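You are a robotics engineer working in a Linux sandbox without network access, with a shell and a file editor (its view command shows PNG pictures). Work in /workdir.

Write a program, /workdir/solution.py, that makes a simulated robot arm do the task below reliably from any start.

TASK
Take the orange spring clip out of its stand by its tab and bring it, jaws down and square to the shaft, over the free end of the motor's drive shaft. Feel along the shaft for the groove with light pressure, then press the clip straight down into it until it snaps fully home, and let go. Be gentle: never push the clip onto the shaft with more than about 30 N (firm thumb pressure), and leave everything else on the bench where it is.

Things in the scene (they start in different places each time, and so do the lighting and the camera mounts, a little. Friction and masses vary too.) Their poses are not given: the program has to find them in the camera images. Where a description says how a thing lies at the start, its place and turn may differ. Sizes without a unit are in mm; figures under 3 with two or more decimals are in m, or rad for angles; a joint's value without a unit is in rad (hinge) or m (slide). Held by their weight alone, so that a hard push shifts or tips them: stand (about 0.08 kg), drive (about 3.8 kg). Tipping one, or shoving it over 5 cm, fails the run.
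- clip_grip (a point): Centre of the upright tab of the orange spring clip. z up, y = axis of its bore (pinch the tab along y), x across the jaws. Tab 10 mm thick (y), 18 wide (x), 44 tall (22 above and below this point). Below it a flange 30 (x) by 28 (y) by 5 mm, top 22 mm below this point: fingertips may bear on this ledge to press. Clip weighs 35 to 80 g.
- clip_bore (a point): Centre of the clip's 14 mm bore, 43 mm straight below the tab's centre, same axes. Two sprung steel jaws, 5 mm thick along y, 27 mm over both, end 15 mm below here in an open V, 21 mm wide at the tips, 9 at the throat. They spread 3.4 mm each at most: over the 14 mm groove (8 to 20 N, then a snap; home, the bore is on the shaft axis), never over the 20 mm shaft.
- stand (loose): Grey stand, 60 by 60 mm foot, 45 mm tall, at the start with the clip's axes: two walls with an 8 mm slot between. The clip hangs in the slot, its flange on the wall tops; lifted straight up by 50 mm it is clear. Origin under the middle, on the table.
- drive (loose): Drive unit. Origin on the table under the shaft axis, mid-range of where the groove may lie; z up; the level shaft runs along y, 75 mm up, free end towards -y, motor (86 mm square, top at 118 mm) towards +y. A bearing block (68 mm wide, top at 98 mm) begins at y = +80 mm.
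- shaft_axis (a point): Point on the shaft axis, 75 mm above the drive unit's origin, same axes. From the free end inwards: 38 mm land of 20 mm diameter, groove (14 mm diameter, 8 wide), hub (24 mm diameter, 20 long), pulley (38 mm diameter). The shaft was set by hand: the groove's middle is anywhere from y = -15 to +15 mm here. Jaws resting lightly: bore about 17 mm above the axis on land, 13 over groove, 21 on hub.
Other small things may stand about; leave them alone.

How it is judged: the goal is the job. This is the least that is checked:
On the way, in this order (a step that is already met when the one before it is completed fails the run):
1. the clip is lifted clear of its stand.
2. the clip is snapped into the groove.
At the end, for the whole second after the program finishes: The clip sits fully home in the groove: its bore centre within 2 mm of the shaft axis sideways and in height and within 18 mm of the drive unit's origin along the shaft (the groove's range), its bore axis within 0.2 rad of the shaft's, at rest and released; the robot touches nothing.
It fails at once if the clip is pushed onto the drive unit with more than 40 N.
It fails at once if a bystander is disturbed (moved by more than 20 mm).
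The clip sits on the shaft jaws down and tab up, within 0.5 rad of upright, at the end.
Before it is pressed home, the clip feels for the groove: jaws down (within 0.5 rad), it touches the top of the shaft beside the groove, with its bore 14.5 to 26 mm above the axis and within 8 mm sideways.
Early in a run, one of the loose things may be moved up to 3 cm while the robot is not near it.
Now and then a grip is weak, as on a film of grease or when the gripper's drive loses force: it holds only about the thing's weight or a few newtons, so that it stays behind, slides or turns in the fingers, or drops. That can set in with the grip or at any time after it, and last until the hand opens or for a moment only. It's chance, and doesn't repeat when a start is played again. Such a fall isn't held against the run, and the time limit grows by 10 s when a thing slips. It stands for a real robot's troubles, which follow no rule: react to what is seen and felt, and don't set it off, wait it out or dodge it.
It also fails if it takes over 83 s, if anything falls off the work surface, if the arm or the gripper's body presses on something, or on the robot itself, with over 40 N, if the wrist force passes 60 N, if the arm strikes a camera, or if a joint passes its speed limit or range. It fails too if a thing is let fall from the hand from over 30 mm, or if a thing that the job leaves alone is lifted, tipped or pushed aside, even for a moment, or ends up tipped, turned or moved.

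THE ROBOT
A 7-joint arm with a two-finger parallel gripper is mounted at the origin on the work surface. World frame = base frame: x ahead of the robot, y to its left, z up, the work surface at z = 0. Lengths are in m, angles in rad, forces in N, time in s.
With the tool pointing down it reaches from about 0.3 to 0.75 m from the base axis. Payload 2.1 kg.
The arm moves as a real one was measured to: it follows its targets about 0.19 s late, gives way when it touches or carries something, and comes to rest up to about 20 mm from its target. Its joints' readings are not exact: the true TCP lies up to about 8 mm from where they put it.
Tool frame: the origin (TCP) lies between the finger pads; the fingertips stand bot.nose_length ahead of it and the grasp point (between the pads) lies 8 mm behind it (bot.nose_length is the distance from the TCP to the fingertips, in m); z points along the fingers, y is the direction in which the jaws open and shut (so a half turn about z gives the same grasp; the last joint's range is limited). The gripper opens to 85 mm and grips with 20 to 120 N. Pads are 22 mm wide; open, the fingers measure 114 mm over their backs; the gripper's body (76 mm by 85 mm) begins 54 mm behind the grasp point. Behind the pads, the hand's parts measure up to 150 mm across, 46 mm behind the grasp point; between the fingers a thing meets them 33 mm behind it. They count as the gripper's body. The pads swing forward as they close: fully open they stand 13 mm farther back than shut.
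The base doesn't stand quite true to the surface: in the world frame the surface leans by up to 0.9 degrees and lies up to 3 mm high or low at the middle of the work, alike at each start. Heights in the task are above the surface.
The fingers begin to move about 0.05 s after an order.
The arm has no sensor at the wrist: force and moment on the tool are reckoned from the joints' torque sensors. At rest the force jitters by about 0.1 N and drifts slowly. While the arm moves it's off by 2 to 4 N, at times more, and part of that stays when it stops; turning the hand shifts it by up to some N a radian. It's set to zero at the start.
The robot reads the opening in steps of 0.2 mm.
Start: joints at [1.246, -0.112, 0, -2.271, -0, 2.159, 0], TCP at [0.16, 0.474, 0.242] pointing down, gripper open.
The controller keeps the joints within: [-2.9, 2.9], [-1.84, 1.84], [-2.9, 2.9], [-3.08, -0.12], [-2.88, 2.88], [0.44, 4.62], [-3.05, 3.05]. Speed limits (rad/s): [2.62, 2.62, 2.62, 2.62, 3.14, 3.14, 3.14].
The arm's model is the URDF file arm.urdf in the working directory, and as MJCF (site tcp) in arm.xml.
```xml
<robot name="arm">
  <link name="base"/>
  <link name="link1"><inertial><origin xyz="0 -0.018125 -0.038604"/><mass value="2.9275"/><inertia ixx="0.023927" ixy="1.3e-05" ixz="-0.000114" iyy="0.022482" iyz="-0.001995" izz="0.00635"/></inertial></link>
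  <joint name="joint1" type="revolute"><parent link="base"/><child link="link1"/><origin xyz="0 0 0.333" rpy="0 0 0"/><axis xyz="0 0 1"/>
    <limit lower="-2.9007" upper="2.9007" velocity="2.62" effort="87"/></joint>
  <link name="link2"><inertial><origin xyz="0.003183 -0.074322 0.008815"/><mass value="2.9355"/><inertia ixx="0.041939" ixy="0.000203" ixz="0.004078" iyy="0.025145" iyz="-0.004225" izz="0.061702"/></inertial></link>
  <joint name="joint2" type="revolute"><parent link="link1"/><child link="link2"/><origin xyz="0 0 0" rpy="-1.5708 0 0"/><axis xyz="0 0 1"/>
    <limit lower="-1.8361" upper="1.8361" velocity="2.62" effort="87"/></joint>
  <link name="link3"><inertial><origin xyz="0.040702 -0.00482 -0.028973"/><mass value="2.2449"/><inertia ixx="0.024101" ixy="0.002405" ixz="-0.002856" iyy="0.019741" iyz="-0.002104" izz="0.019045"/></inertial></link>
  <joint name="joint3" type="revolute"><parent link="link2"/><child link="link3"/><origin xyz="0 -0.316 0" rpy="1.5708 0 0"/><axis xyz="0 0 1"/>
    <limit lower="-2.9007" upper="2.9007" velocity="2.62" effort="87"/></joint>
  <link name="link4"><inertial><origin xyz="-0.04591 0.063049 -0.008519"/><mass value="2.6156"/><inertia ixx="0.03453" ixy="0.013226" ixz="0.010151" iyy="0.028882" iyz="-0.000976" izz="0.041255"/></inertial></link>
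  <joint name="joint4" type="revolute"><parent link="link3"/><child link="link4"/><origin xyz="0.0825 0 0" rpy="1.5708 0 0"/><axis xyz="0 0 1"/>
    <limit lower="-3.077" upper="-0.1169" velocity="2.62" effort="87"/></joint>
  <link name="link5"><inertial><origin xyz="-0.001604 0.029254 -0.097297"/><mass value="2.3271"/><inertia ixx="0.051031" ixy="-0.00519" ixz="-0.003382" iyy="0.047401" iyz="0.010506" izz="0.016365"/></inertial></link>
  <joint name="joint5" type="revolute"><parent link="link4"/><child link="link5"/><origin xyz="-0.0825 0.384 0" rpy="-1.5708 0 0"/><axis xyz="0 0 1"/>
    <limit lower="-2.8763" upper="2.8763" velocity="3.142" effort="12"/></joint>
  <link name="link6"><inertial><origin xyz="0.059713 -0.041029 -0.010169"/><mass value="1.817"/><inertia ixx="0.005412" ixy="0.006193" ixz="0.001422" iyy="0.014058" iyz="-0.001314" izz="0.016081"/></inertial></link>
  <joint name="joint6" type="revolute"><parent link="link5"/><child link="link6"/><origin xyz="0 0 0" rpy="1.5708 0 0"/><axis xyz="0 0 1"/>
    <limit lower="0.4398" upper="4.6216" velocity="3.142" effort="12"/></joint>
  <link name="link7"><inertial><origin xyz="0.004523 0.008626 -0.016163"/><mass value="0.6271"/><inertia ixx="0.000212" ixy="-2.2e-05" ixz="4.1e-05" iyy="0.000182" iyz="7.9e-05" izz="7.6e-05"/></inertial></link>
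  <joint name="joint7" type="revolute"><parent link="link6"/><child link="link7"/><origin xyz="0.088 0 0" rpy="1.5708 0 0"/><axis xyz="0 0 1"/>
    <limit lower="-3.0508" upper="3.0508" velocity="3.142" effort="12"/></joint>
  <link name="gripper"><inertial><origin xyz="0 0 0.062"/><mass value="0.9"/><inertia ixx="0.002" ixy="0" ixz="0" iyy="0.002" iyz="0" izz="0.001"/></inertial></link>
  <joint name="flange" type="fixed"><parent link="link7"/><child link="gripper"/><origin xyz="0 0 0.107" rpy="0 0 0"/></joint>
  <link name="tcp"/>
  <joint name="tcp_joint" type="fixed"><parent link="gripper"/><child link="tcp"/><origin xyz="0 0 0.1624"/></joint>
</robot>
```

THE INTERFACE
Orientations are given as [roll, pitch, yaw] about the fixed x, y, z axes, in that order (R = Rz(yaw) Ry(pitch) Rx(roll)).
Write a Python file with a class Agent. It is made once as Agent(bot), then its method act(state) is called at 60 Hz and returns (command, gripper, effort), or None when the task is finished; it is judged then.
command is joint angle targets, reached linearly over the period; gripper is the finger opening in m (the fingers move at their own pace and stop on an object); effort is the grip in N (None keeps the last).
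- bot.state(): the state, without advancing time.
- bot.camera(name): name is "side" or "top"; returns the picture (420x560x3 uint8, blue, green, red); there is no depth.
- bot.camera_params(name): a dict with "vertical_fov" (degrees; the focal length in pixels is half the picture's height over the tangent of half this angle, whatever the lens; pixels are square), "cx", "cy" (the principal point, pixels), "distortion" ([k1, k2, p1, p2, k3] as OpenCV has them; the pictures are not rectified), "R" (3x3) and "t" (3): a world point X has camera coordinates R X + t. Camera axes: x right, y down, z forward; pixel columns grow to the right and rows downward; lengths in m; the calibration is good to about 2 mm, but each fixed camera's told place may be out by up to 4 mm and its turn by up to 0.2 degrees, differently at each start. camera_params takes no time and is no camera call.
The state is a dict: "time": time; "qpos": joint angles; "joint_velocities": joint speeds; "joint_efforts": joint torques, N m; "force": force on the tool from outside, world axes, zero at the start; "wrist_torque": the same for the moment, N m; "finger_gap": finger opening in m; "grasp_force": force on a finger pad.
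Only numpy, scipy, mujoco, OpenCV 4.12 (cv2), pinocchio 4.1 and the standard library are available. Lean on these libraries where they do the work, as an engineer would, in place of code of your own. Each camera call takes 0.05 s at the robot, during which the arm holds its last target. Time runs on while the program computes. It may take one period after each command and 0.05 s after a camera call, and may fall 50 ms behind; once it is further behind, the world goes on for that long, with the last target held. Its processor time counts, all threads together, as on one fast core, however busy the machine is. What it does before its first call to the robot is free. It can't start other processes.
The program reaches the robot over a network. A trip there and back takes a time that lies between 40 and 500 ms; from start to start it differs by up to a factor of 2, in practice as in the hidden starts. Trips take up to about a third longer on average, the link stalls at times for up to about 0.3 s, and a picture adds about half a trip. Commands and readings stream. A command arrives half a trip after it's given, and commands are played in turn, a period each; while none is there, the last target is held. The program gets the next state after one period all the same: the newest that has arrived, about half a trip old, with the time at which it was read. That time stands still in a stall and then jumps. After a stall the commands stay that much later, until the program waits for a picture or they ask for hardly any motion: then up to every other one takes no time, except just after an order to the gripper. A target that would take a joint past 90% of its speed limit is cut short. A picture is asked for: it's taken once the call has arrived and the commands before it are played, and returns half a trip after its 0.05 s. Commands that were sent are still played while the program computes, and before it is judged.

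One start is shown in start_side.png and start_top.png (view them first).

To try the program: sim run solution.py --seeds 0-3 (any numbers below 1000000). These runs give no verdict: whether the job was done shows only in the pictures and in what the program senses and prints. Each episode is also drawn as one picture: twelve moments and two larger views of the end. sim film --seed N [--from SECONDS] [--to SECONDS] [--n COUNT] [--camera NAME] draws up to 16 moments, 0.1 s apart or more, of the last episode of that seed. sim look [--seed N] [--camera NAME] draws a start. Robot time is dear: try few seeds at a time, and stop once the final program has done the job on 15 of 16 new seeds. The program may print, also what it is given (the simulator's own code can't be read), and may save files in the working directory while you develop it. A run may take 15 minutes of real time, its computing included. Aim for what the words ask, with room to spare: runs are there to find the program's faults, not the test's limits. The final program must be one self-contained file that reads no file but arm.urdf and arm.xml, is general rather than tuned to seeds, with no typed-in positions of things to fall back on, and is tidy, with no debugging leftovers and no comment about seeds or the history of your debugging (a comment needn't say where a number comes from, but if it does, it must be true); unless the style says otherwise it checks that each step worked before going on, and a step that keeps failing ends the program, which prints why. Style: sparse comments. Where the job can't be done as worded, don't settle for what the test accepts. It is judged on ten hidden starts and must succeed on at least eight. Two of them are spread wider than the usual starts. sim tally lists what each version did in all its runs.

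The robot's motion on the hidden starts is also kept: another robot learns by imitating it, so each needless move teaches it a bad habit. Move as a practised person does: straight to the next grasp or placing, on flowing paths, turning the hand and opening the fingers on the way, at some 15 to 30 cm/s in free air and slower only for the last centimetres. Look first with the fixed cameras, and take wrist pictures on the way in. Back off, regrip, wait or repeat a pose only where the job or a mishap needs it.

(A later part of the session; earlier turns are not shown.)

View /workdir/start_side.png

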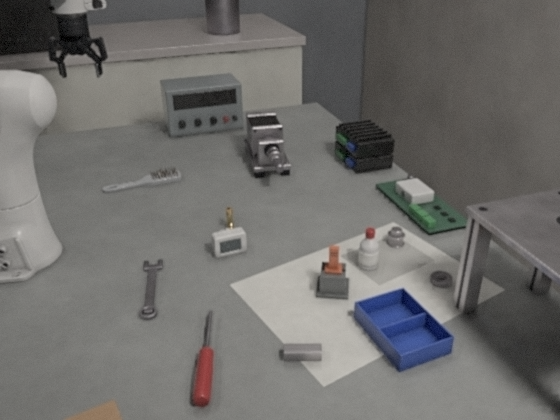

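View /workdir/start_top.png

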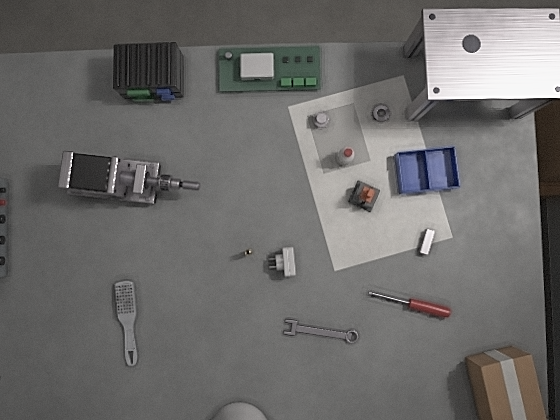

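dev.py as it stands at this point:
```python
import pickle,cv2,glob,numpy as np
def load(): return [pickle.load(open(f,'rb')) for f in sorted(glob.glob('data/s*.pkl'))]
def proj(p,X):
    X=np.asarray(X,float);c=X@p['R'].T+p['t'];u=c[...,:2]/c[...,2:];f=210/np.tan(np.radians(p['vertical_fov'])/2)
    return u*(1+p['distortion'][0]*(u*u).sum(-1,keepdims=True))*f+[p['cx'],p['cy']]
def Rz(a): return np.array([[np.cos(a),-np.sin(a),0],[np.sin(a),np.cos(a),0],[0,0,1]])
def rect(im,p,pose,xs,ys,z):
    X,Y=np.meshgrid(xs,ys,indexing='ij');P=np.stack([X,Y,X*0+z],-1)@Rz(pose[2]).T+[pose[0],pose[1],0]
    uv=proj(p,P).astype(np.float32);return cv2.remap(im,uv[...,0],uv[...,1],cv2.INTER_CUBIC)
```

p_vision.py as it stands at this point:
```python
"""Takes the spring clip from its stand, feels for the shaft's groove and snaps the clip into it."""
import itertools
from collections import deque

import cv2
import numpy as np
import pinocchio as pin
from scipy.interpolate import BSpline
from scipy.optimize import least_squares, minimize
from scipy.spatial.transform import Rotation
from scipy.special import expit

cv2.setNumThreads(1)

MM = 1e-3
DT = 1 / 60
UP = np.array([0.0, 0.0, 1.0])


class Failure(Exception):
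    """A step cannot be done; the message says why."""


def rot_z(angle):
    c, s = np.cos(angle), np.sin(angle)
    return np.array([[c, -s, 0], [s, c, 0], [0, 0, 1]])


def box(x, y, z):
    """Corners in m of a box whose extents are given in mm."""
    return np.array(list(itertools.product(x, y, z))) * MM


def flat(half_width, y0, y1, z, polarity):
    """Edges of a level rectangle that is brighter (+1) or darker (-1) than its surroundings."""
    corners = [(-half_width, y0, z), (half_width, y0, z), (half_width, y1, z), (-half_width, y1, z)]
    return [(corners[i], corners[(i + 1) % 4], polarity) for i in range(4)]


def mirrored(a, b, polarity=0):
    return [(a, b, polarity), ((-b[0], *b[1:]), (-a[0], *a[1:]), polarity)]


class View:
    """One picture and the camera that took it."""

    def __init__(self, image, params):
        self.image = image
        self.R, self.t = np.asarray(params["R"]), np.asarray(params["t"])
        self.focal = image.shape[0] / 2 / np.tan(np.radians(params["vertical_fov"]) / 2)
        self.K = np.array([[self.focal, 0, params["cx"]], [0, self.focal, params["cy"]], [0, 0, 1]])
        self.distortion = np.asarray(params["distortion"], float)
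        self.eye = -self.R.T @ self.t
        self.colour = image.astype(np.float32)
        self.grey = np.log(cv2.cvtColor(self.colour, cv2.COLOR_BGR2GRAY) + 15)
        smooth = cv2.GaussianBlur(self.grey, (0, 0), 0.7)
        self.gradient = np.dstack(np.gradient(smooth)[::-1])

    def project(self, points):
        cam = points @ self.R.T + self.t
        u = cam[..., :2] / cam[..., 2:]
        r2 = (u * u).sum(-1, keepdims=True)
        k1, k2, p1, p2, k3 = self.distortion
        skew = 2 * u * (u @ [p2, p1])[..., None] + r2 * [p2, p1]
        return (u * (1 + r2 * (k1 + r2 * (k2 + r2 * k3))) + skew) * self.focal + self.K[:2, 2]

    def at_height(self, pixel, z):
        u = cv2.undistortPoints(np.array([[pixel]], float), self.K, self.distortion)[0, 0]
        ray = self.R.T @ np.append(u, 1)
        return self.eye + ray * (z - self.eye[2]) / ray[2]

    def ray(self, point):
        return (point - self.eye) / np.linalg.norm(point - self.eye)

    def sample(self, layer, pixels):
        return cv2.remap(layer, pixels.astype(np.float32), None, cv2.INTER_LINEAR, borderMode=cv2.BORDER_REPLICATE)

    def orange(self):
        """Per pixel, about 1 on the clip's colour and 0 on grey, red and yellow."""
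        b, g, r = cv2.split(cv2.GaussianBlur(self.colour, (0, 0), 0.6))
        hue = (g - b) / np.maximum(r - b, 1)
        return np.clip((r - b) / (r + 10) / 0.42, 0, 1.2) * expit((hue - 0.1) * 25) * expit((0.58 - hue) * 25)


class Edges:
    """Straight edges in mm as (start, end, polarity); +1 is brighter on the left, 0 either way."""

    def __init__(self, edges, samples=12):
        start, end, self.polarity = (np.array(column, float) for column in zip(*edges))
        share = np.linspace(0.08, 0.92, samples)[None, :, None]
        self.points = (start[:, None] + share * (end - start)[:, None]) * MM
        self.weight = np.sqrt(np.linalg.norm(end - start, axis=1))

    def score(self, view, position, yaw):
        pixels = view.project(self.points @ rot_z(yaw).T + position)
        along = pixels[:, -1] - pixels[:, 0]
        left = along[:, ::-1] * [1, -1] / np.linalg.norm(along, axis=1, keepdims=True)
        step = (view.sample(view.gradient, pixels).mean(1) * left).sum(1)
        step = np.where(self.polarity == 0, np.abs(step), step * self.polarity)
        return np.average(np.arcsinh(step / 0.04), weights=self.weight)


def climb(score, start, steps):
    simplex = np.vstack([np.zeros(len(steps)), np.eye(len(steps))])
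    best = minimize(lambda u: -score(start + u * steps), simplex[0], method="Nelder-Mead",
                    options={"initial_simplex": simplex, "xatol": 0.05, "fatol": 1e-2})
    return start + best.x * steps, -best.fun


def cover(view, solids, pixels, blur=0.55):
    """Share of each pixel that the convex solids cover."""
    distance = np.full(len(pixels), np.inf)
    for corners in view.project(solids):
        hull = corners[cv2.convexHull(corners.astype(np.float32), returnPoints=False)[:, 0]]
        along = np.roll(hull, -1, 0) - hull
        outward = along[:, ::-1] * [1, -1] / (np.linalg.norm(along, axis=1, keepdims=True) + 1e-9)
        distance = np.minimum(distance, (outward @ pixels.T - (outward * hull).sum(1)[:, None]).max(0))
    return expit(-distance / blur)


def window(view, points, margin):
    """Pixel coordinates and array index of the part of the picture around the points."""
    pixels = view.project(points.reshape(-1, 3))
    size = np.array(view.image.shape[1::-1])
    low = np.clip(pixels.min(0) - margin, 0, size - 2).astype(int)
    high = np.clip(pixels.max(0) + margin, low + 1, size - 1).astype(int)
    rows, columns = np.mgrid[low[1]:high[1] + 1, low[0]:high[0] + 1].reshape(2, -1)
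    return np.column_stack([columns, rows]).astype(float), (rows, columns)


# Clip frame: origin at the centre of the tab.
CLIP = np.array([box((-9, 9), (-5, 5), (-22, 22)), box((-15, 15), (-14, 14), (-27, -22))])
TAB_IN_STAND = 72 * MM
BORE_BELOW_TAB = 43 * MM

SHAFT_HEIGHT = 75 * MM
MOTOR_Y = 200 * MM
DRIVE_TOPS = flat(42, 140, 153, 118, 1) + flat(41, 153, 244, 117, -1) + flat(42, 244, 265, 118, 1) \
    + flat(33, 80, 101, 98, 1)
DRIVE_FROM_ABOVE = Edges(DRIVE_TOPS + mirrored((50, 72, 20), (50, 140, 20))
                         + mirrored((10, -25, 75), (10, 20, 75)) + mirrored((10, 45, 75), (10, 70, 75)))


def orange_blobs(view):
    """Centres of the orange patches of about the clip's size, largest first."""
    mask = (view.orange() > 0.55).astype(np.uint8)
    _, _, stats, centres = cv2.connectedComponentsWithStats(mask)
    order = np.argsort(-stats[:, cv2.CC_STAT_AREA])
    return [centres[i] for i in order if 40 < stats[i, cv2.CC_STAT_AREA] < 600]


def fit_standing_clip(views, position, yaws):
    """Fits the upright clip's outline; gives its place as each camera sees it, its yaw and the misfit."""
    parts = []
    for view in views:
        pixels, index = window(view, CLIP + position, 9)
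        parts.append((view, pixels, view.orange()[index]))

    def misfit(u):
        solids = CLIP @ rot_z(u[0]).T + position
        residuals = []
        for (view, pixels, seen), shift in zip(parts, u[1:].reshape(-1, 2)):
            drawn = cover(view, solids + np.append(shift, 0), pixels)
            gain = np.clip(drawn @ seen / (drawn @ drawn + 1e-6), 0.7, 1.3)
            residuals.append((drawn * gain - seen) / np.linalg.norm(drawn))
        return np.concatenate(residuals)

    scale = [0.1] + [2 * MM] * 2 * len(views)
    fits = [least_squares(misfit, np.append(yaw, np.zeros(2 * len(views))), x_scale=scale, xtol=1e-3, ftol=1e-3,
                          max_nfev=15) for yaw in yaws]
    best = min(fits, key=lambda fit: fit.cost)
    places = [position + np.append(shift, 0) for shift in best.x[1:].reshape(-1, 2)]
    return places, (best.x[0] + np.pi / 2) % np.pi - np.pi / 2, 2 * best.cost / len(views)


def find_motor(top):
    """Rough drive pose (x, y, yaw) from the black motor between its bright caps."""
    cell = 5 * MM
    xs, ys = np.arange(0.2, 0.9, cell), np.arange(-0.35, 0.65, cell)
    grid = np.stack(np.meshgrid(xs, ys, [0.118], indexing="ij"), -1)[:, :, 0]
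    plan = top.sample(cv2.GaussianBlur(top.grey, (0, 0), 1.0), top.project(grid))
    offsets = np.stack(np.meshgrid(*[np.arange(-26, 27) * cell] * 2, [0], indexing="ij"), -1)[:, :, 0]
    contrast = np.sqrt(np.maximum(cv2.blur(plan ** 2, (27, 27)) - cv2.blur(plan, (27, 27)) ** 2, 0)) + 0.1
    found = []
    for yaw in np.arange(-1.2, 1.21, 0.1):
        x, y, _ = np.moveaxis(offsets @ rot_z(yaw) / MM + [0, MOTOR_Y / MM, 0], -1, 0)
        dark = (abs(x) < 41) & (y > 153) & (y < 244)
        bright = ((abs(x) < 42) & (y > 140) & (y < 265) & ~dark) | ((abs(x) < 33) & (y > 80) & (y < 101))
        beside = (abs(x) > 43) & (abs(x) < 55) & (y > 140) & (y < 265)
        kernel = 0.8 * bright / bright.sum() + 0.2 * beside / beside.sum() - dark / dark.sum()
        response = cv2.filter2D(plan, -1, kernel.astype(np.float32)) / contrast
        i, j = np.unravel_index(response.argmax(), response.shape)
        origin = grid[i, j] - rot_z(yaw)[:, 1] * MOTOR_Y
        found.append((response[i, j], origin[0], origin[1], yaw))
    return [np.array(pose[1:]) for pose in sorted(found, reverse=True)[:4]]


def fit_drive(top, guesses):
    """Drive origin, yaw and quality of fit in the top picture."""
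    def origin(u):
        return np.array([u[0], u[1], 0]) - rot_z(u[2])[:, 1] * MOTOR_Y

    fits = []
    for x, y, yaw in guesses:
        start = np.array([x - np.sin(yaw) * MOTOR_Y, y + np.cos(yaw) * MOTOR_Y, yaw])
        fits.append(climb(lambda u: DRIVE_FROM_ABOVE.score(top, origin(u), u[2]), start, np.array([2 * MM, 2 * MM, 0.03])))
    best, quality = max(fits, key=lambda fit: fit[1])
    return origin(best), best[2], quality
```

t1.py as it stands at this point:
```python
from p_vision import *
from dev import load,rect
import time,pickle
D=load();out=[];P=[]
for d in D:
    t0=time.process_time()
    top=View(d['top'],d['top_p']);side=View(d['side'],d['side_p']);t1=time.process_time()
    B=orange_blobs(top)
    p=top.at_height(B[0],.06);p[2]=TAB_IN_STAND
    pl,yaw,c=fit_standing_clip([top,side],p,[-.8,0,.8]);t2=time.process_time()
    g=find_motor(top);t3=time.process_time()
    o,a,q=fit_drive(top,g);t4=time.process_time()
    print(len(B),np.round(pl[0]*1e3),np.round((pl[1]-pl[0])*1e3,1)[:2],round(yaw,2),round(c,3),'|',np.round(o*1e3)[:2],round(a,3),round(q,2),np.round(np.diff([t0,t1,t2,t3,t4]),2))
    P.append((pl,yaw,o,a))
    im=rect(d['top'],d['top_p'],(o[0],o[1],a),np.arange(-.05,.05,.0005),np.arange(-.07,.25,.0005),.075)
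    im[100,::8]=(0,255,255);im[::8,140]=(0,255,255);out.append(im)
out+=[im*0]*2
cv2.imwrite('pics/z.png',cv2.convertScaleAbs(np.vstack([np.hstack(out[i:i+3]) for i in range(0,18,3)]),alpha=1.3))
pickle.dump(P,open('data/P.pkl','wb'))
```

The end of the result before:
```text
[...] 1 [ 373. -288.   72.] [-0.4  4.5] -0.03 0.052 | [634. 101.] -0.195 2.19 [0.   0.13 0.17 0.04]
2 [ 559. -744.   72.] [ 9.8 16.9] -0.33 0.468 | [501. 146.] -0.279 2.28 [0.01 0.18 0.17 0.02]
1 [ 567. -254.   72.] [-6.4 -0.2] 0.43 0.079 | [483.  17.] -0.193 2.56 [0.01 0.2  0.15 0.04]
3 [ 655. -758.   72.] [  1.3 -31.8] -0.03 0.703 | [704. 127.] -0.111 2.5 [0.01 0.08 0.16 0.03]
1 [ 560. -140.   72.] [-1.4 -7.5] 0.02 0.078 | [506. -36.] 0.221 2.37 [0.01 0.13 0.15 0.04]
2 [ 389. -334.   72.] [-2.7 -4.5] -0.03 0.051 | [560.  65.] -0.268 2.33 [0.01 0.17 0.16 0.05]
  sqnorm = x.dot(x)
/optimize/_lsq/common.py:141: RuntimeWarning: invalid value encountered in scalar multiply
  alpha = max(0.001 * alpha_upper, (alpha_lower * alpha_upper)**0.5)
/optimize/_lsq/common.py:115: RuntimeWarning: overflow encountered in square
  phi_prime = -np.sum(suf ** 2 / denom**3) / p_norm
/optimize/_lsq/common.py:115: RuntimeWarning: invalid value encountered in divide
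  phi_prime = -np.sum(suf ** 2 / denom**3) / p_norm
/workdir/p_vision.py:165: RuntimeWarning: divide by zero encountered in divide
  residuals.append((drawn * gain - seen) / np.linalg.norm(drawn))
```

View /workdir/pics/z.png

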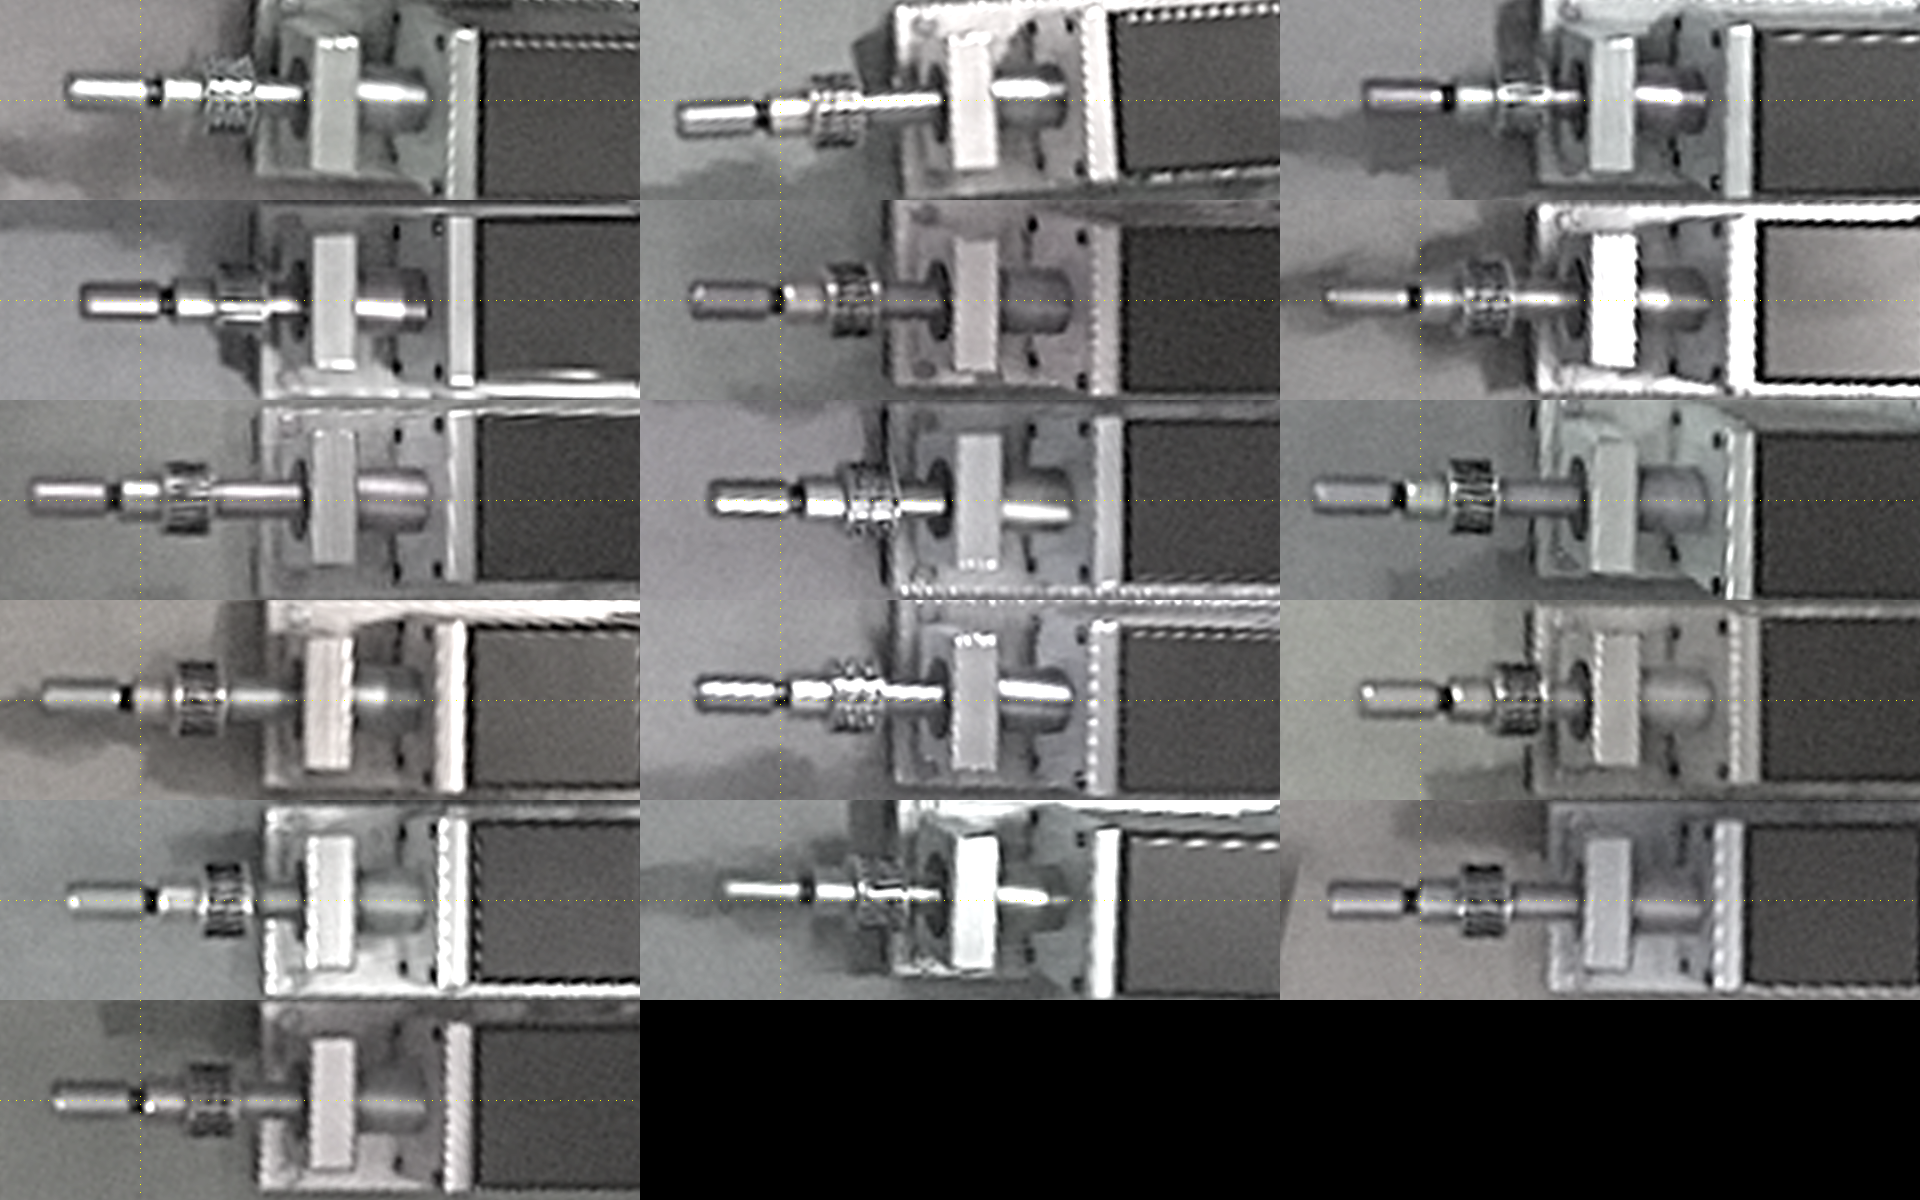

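```bash
cd /workdir; python - <<'E'
s=open('p_vision.py').read()
a=s.index('DRIVE_FROM_ABOVE = ');b=s.index('def orange_blobs')
s=s[:a]+'''DRIVE_FROM_ABOVE = Edges(DRIVE_TOPS)
# Along y from the middle of the groove.
SHAFT_FROM_ABOVE = Edges(flat(7, -4, 4, 78, -1) * 2 + mirrored((11, -40, 75), (11, -6, 75), -1)
                         + mirrored((13, 6, 75), (13, 22, 75), -1) + mirrored((19, 27, 75), (19, 45, 75), -1))


'''+s[b:]
s=s.replace("/ np.linalg.norm(drawn))","/ np.sqrt(drawn @ drawn + 1))")
a=s.index('def fit_drive')
s=s[:a]+'''def fit_drive(top, guesses):
    """Drive origin, yaw, the groove's offset along the shaft and the quality of fit in the top picture."""
    def point(u, y):
        return np.array([u[0], u[1], 0]) + rot_z(u[2])[:, 1] * (y - MOTOR_Y)

    def body(u):
        return DRIVE_FROM_ABOVE.score(top, point(u, 0), u[2])

    def shaft(u):
        return SHAFT_FROM_ABOVE.score(top, point(u, u[3]), u[2])

    starts = [np.array([x - np.sin(yaw) * MOTOR_Y, y + np.cos(yaw) * MOTOR_Y, yaw]) for x, y, yaw in guesses]
    rough, _ = max((climb(body, start, np.array([2 * MM, 2 * MM, 0.03])) for start in starts), key=lambda fit: fit[1])
    trials = [np.append(rough + [0, 0, turn], offset)
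              for turn in np.arange(-0.07, 0.071, 0.01) for offset in np.arange(-18, 19, 2) * MM]
    best, _ = climb(lambda u: body(u) + shaft(u), max(trials, key=shaft), np.array([MM, MM, 0.005, MM]))
    return point(best, 0), best[2], best[3], (body(best), shaft(best))
'''
open('p_vision.py','w').write(s)
s=open('t1.py').read()
s=s.replace("B=orange_blobs(top)","B=[b for b in orange_blobs(top) if np.linalg.norm(top.at_height(b,.06)[:2])<.85]").replace("o,a,q=","o,a,gs,q=").replace("round(q,2)","np.round(q,2),round(gs*1e3,1)").replace("(pl,yaw,o,a)","(pl,yaw,o,a,gs)").replace("im[::8,140]","im[::8,140+int(round(gs*2000))]")
open('t1.py','w').write(s)
E
python t1.py
cat > t2.py <<'E'
from p_vision import *
from dev import load,proj,Rz
import pickle
D=load();P=pickle.load(open('data/P.pkl','rb'));out=[]
def L(im,p,o,a,e,x0,y0,k):
    u=(proj(p,np.array(e[:2])*1e-3@Rz(a).T+o)-[x0,y0]+.5)*k-.5
    cv2.line(im,*[tuple(np.round(v).astype(int)) for v in u],(0,255,255))
for d,(pl,yaw,o,a,gs) in list(zip(D,P))[:12]:
    c=proj(d['side_p'],o+Rz(a)@[0,.1,.06]).astype(int);x0,y0=c-42;k=6
    im=cv2.convertScaleAbs(cv2.resize(d['side'][y0:y0+84,x0:x0+84],None,fx=k,fy=k,interpolation=cv2.INTER_CUBIC),alpha=1.5)
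    for e in DRIVE_TOPS[:4]+DRIVE_TOPS[12:]+[((0,gs*1e3-42,65),(0,gs*1e3-42,85)),((-10,gs*1e3-42,75),(10,gs*1e3-42,75)),((-50,70,20),(50,70,20))]:L(im,d['side_p'],o,a,e,x0,y0,k)
    out.append(im)
cv2.imwrite('pics/z2.png',np.vstack([np.hstack(out[i:i+4]) for i in range(0,12,4)]))
E
python t2.py
```

View /workdir/pics/z.png

View /workdir/pics/z2.png

```text
1 [ 625. -222.   72.] [  0.9 -12.8] -0.05 0.075 | [581. 187.] 0.276 [2.44 1.6 ] 6.3 [0.04 0.36 0.18 0.08]
1 [ 491. -140.   72.] [-4.9 -7.1] 0.01 0.067 | [533.  47.] -0.324 [1.92 2.45] -9.6 [0.01 0.15 0.15 0.08]
2 [ 543. -296.   72.] [0.8 1.1] -0.64 0.109 | [628.  70.] -0.123 [2.7  1.88] 13.3 [0.01 0.19 0.16 0.07]
1 [ 424. -191.   72.] [-1.9 -6.4] 0.16 0.057 | [442. 101.] 0.05 [2.64 2.15] 12.8 [0.01 0.18 0.16 0.12]
1 [ 509. -224.   72.] [-2.  -2.7] 0.5 0.063 | [637. 115.] -0.251 [2.54 2.32] -2.0 [0.01 0.22 0.15 0.08]
1 [ 655. -212.   72.] [-3.3  2.3] -0.13 0.105 | [517. 127.] -0.241 [3.07 1.78] -3.2 [0.   0.14 0.15 0.09]
3 [ 561. -211.   72.] [0.9 3.6] 0.17 0.065 | [432.  79.] -0.075 [2.23 2.28] -13.5 [0.01 0.19 0.15 0.07]
1 [ 518. -178.   72.] [-2.6  1.4] 0.23 0.062 | [505. 178.] -0.158 [2.43 2.26] 7.8 [0.   0.14 0.16 0.09]
1 [ 523. -164.   72.] [-2.2 -7.5] -0.56 0.068 | [642. 151.] 0.174 [2.56 2.45] -10.9 [0.01 0.19 0.16 0.1 ]
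1 [ 553. -128.   72.] [-10.4  -2.8] -0.6 0.133 | [527.   3.] 0.171 [2.8  2.08] -7.6 [0.01 0.19 0.16 0.1 ]
1 [ 373. -288.   72.] [-0.4  4.5] -0.03 0.052 | [631. 101.] -0.211 [2.34 2.25] 0.5 [0.01 0.14 0.16 0.1 ]
1 [ 417. -188.   72.] [3.1 2.2] 0.54 0.074 | [500. 147.] -0.281 [2.42 2.57] 11.8 [0.01 0.22 0.16 0.1 ]
1 [ 567. -254.   72.] [-6.4 -0.2] 0.43 0.079 | [483.  17.] -0.192 [2.81 2.34] 5.3 [0.01 0.24 0.16 0.11]
1 [ 553. -277.   72.] [-5.7 -1.6] 0.52 0.067 | [699. 128.] -0.137 [2.85 1.26] 13.0 [0.01 0.23 0.17 0.09]
1 [ 560. -140.   72.] [-1.4 -7.5] 0.02 0.077 | [506. -36.] 0.222 [2.56 2.52] -5.1 [0.01 0.16 0.16 0.09]
1 [ 389. -334.   72.] [-2.7 -4.5] -0.03 0.05 | [560.  65.] -0.267 [2.56 2.21] -1.9 [0.01 0.2  0.16 0.09]
```

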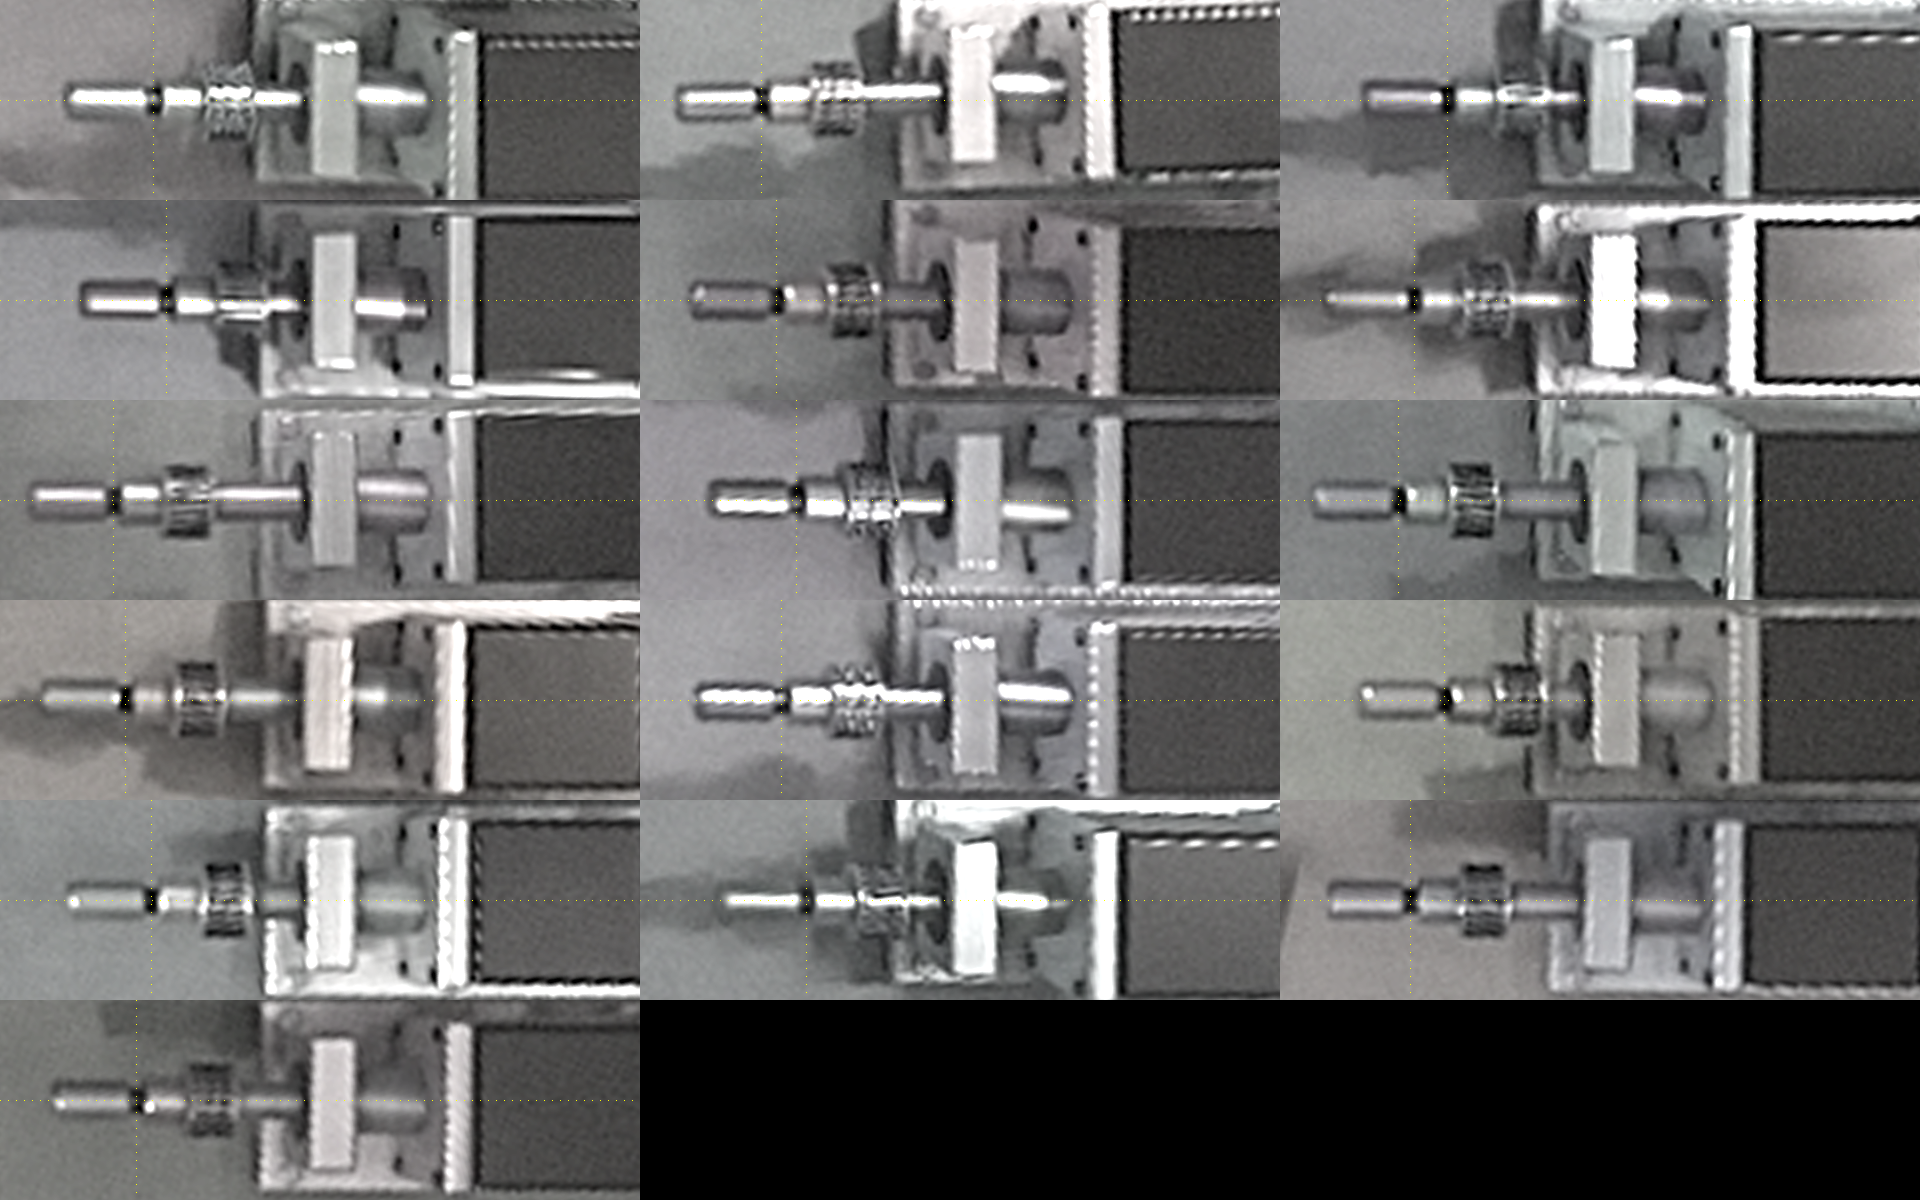

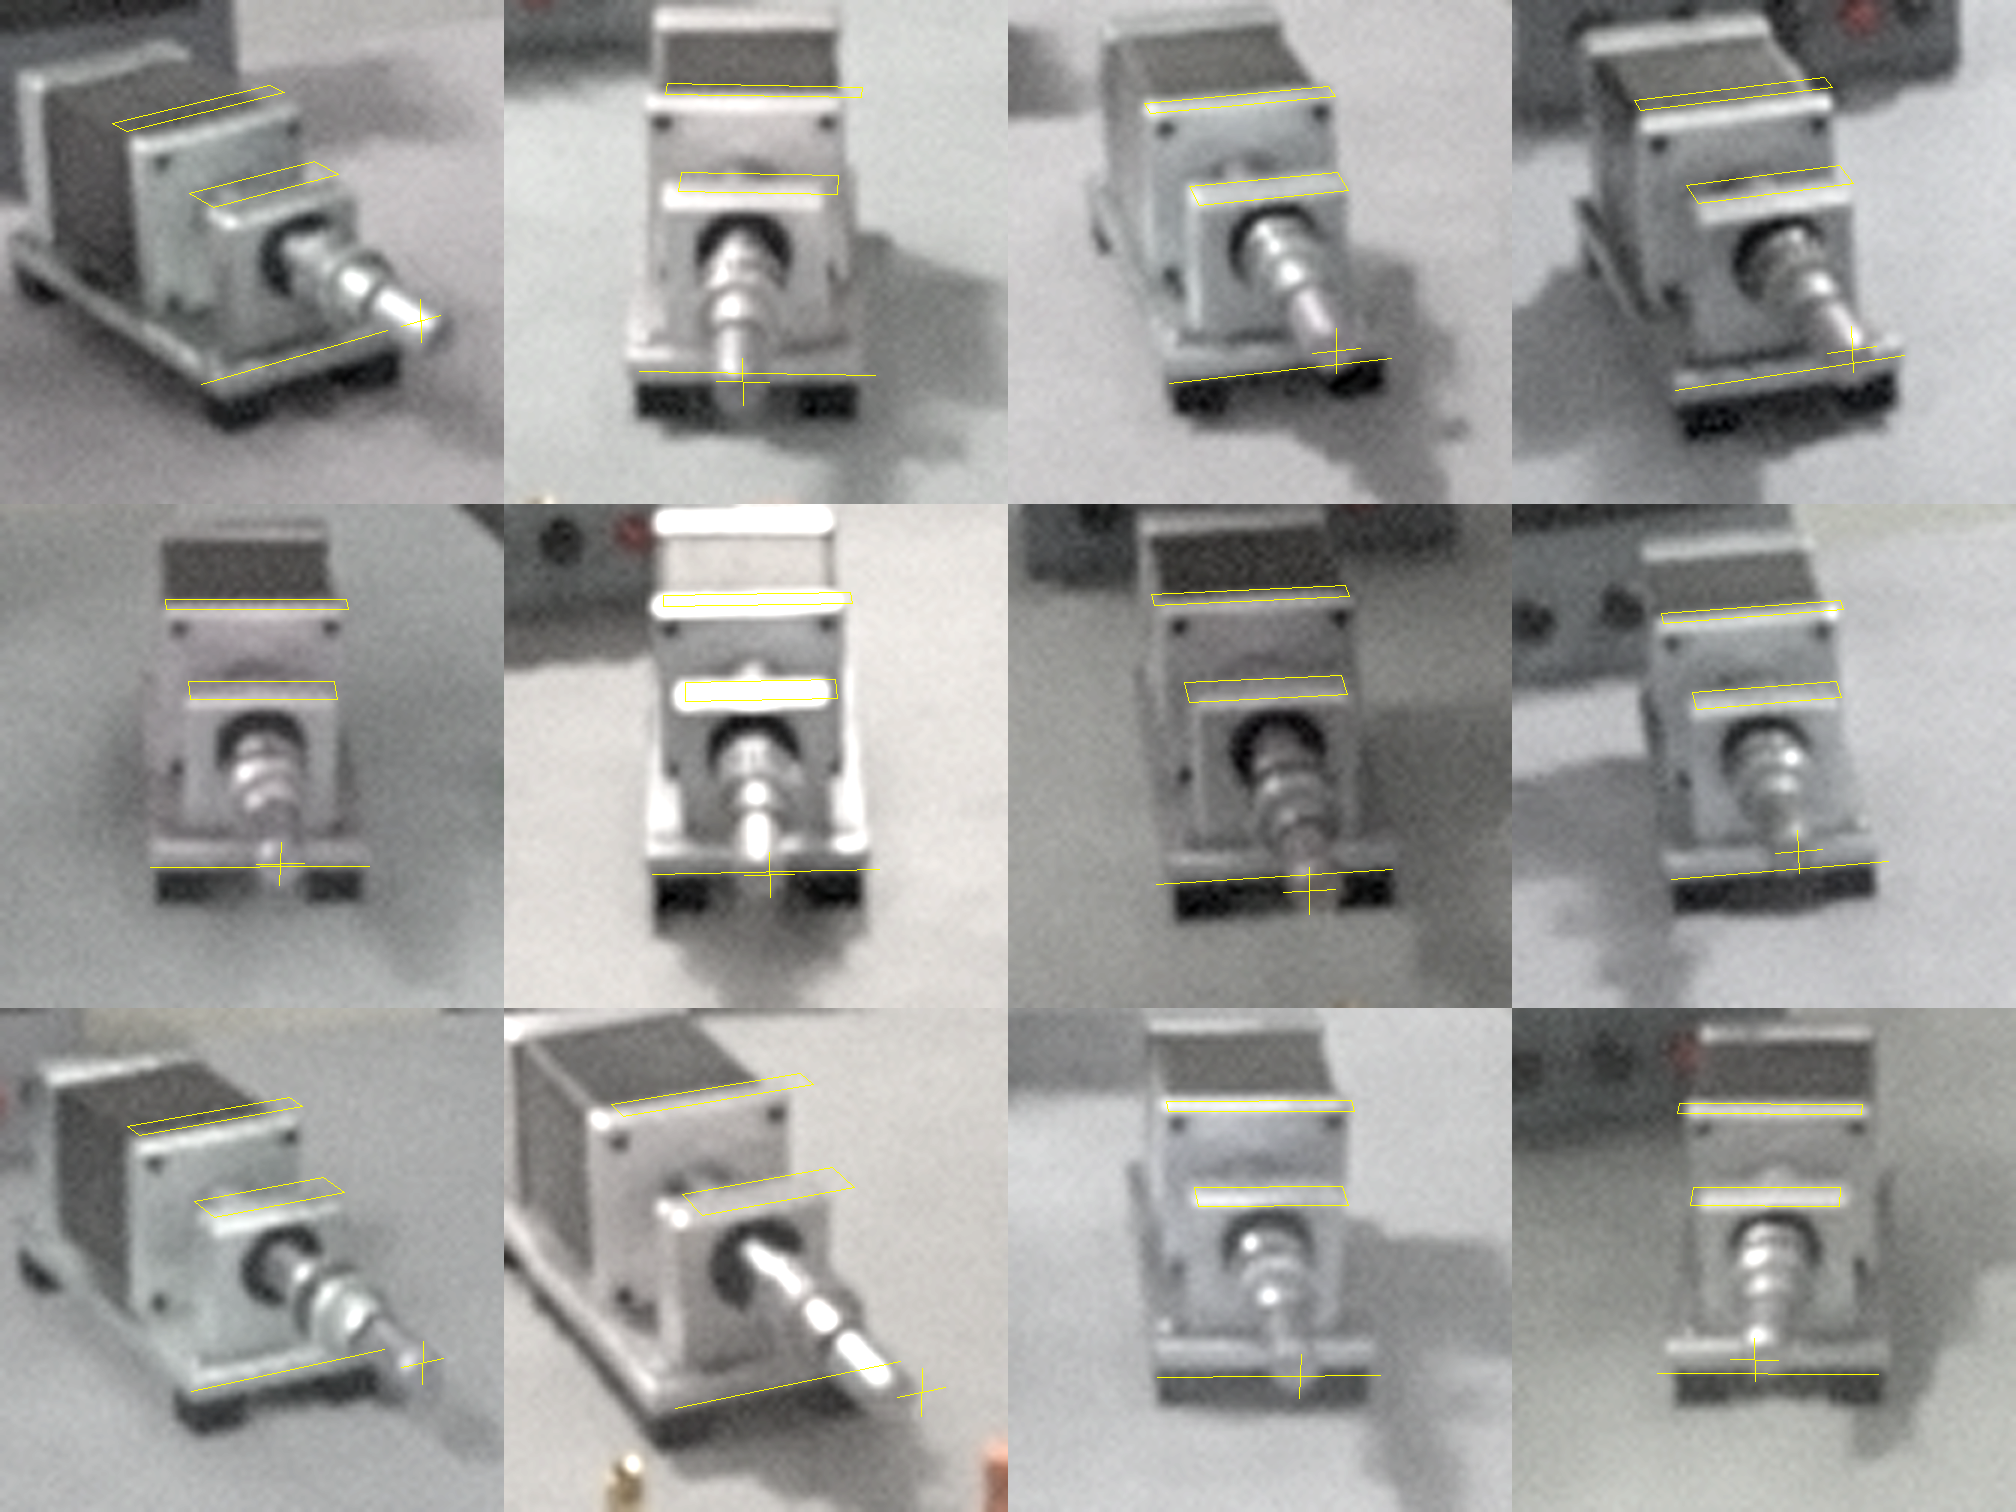

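```bash
cd /workdir; cat > exp1_tail.py <<'E'

import pickle,time
class Kin:
    def __init__(s):
        s.m=pin.buildModelFromUrdf('arm.urdf');s.d=s.m.createData();s.f=s.m.getFrameId('tcp')
    def fk(s,q):
        pin.framesForwardKinematics(s.m,s.d,q);T=s.d.oMf[s.f];return T.translation.copy(),T.rotation.copy()
    def J(s,q): return pin.computeFrameJacobian(s.m,s.d,q,s.f,pin.LOCAL_WORLD_ALIGNED)
    def ik(s,q,p,R):
        for _ in range(3):
            a,B=s.fk(q);e=np.r_[p-a,pin.log3(R@B.T),-q[2]*.1];q=q+np.linalg.solve(np.vstack([s.J(q),np.eye(7)[2]]),e)
        return q
def down(y): return rot_z(y)@np.diag([1.,-1,-1])
class Agent:
    def __init__(s,bot):
        s.bot=bot;s.k=Kin();s.log=[];s.pics=[];s.g=s.run();s.gap=.085;s.I=np.zeros(7);s.ki=0;s.hist=deque(maxlen=16);s.tag=''
    def act(s,st):
        s.st=st
        try: next(s.g)
        except StopIteration:
            pickle.dump((s.log,s.pics),open('data/exp1.pkl','wb'));return None
        s.q=s.k.ik(s.q,s.p,down(s.yaw));s.hist.append(s.q)
        s.I+=s.ki*DT*(s.hist[0]-st['qpos'])
        s.log.append(dict(st,cmd=s.q+s.I,des=s.q,tag=s.tag));return s.q+s.I,s.gap,60
    def pic(s,c):
        v=View(s.bot.camera(c),s.bot.camera_params(c));s.pics.append((s.tag,c,v.image,s.bot.camera_params(c),s.bot.state()));return v
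    def mv(s,p,yaw,T,w=0):
        p0,y0=s.p,s.yaw;n=int(T*60)
        for i in range(1,n+1):
            u=i/n;u=u**3*(10-15*u+6*u*u);s.p=p0+(p-p0)*u;s.yaw=y0+(yaw-y0)*u;yield
        for i in range(int(w*60)):yield
    def run(s):
        s.q=s.st['qpos'].copy();s.p,R=s.k.fk(s.q);s.yaw=np.arctan2(R[1,0],R[0,0])
        top=s.pic('top');side=s.pic('side')
        B=[b for b in orange_blobs(top) if np.linalg.norm(top.at_height(b,.06)[:2])<.85]
        p=top.at_height(B[0],.06);p[2]=TAB_IN_STAND
        pl,yaw,c=fit_standing_clip([top,side],p,[-.8,0,.8]);o,a,gs,q=fit_drive(top,find_motor(top));print(pl,yaw,o,a,gs)
        c=(pl[0]+pl[1])/2
        s.tag='travel';s.gap=.05
        yield from s.mv(np.array([.45,.15,.22]),.5,2,.8)
        s.pic('top');s.pic('side')
        yield from s.mv(c+[0,0,.055],yaw,2,1)
        s.tag='hover';s.ki=2
        yield from s.mv(s.p,yaw,1.5)
        s.pic('top');s.pic('side');s.gap=.085
        yield from s.mv(s.p,yaw,.6)
        s.pic('top');s.pic('side');s.gap=.04;s.tag='desc'
        yield from s.mv(c+[0,0,-.003],yaw,1,1)
        s.pic('top');s.pic('side');s.tag='close';s.gap=0;s.ki=0
        yield from s.mv(s.p,yaw,1.2)
        s.pic('side');s.tag='lift'
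        yield from s.mv(s.p+[0,0,.11],yaw,1,.6)
        s.pic('top');s.pic('side');s.tag='carry';s.ki=2
        ax=rot_z(a)[:,1];h=o+ax*(gs-.02)+[0,0,.075+.04+.017+.02]
        yield from s.mv(h,a,1.6,1.2)
        s.pic('top');s.pic('side');s.tag='touch';s.ki=0
        n=0;f0=s.st['force'][2]
        while s.st['force'][2]-f0<7 and n<300: s.p=s.p-[0,0,.012*DT];n+=1;yield
        yield from s.mv(s.p,a,.5)
        s.pic('side');s.tag='slide'
        for i in range(210): s.p=s.p+ax*.01*DT;yield
        yield from s.mv(s.p,a,.5)
        s.pic('side')
E
cat p_vision.py exp1_tail.py > exp1.py; sim run exp1.py --seeds 2
```

```text
seed 2: ran (28.17 s, 0.97 s of it while the program computed)
  peaks (forces smoothed over 0.04 s; joint_speed as a share of its limit): {'wrist_N': 14.03, 'joint_speed': 0.37}
  printed:
    [array([ 0.6552914 , -0.21198876,  0.072     ]), array([ 0.6520066 , -0.20975314,  0.072     ])] -0.1313905315202477 [0.51667798 0.12664704 0.        ] -0.24131451690829622 -0.003234930892510435
seed 2 drawn, picture: /workdir/pics/film_17_2.png
1 run
```

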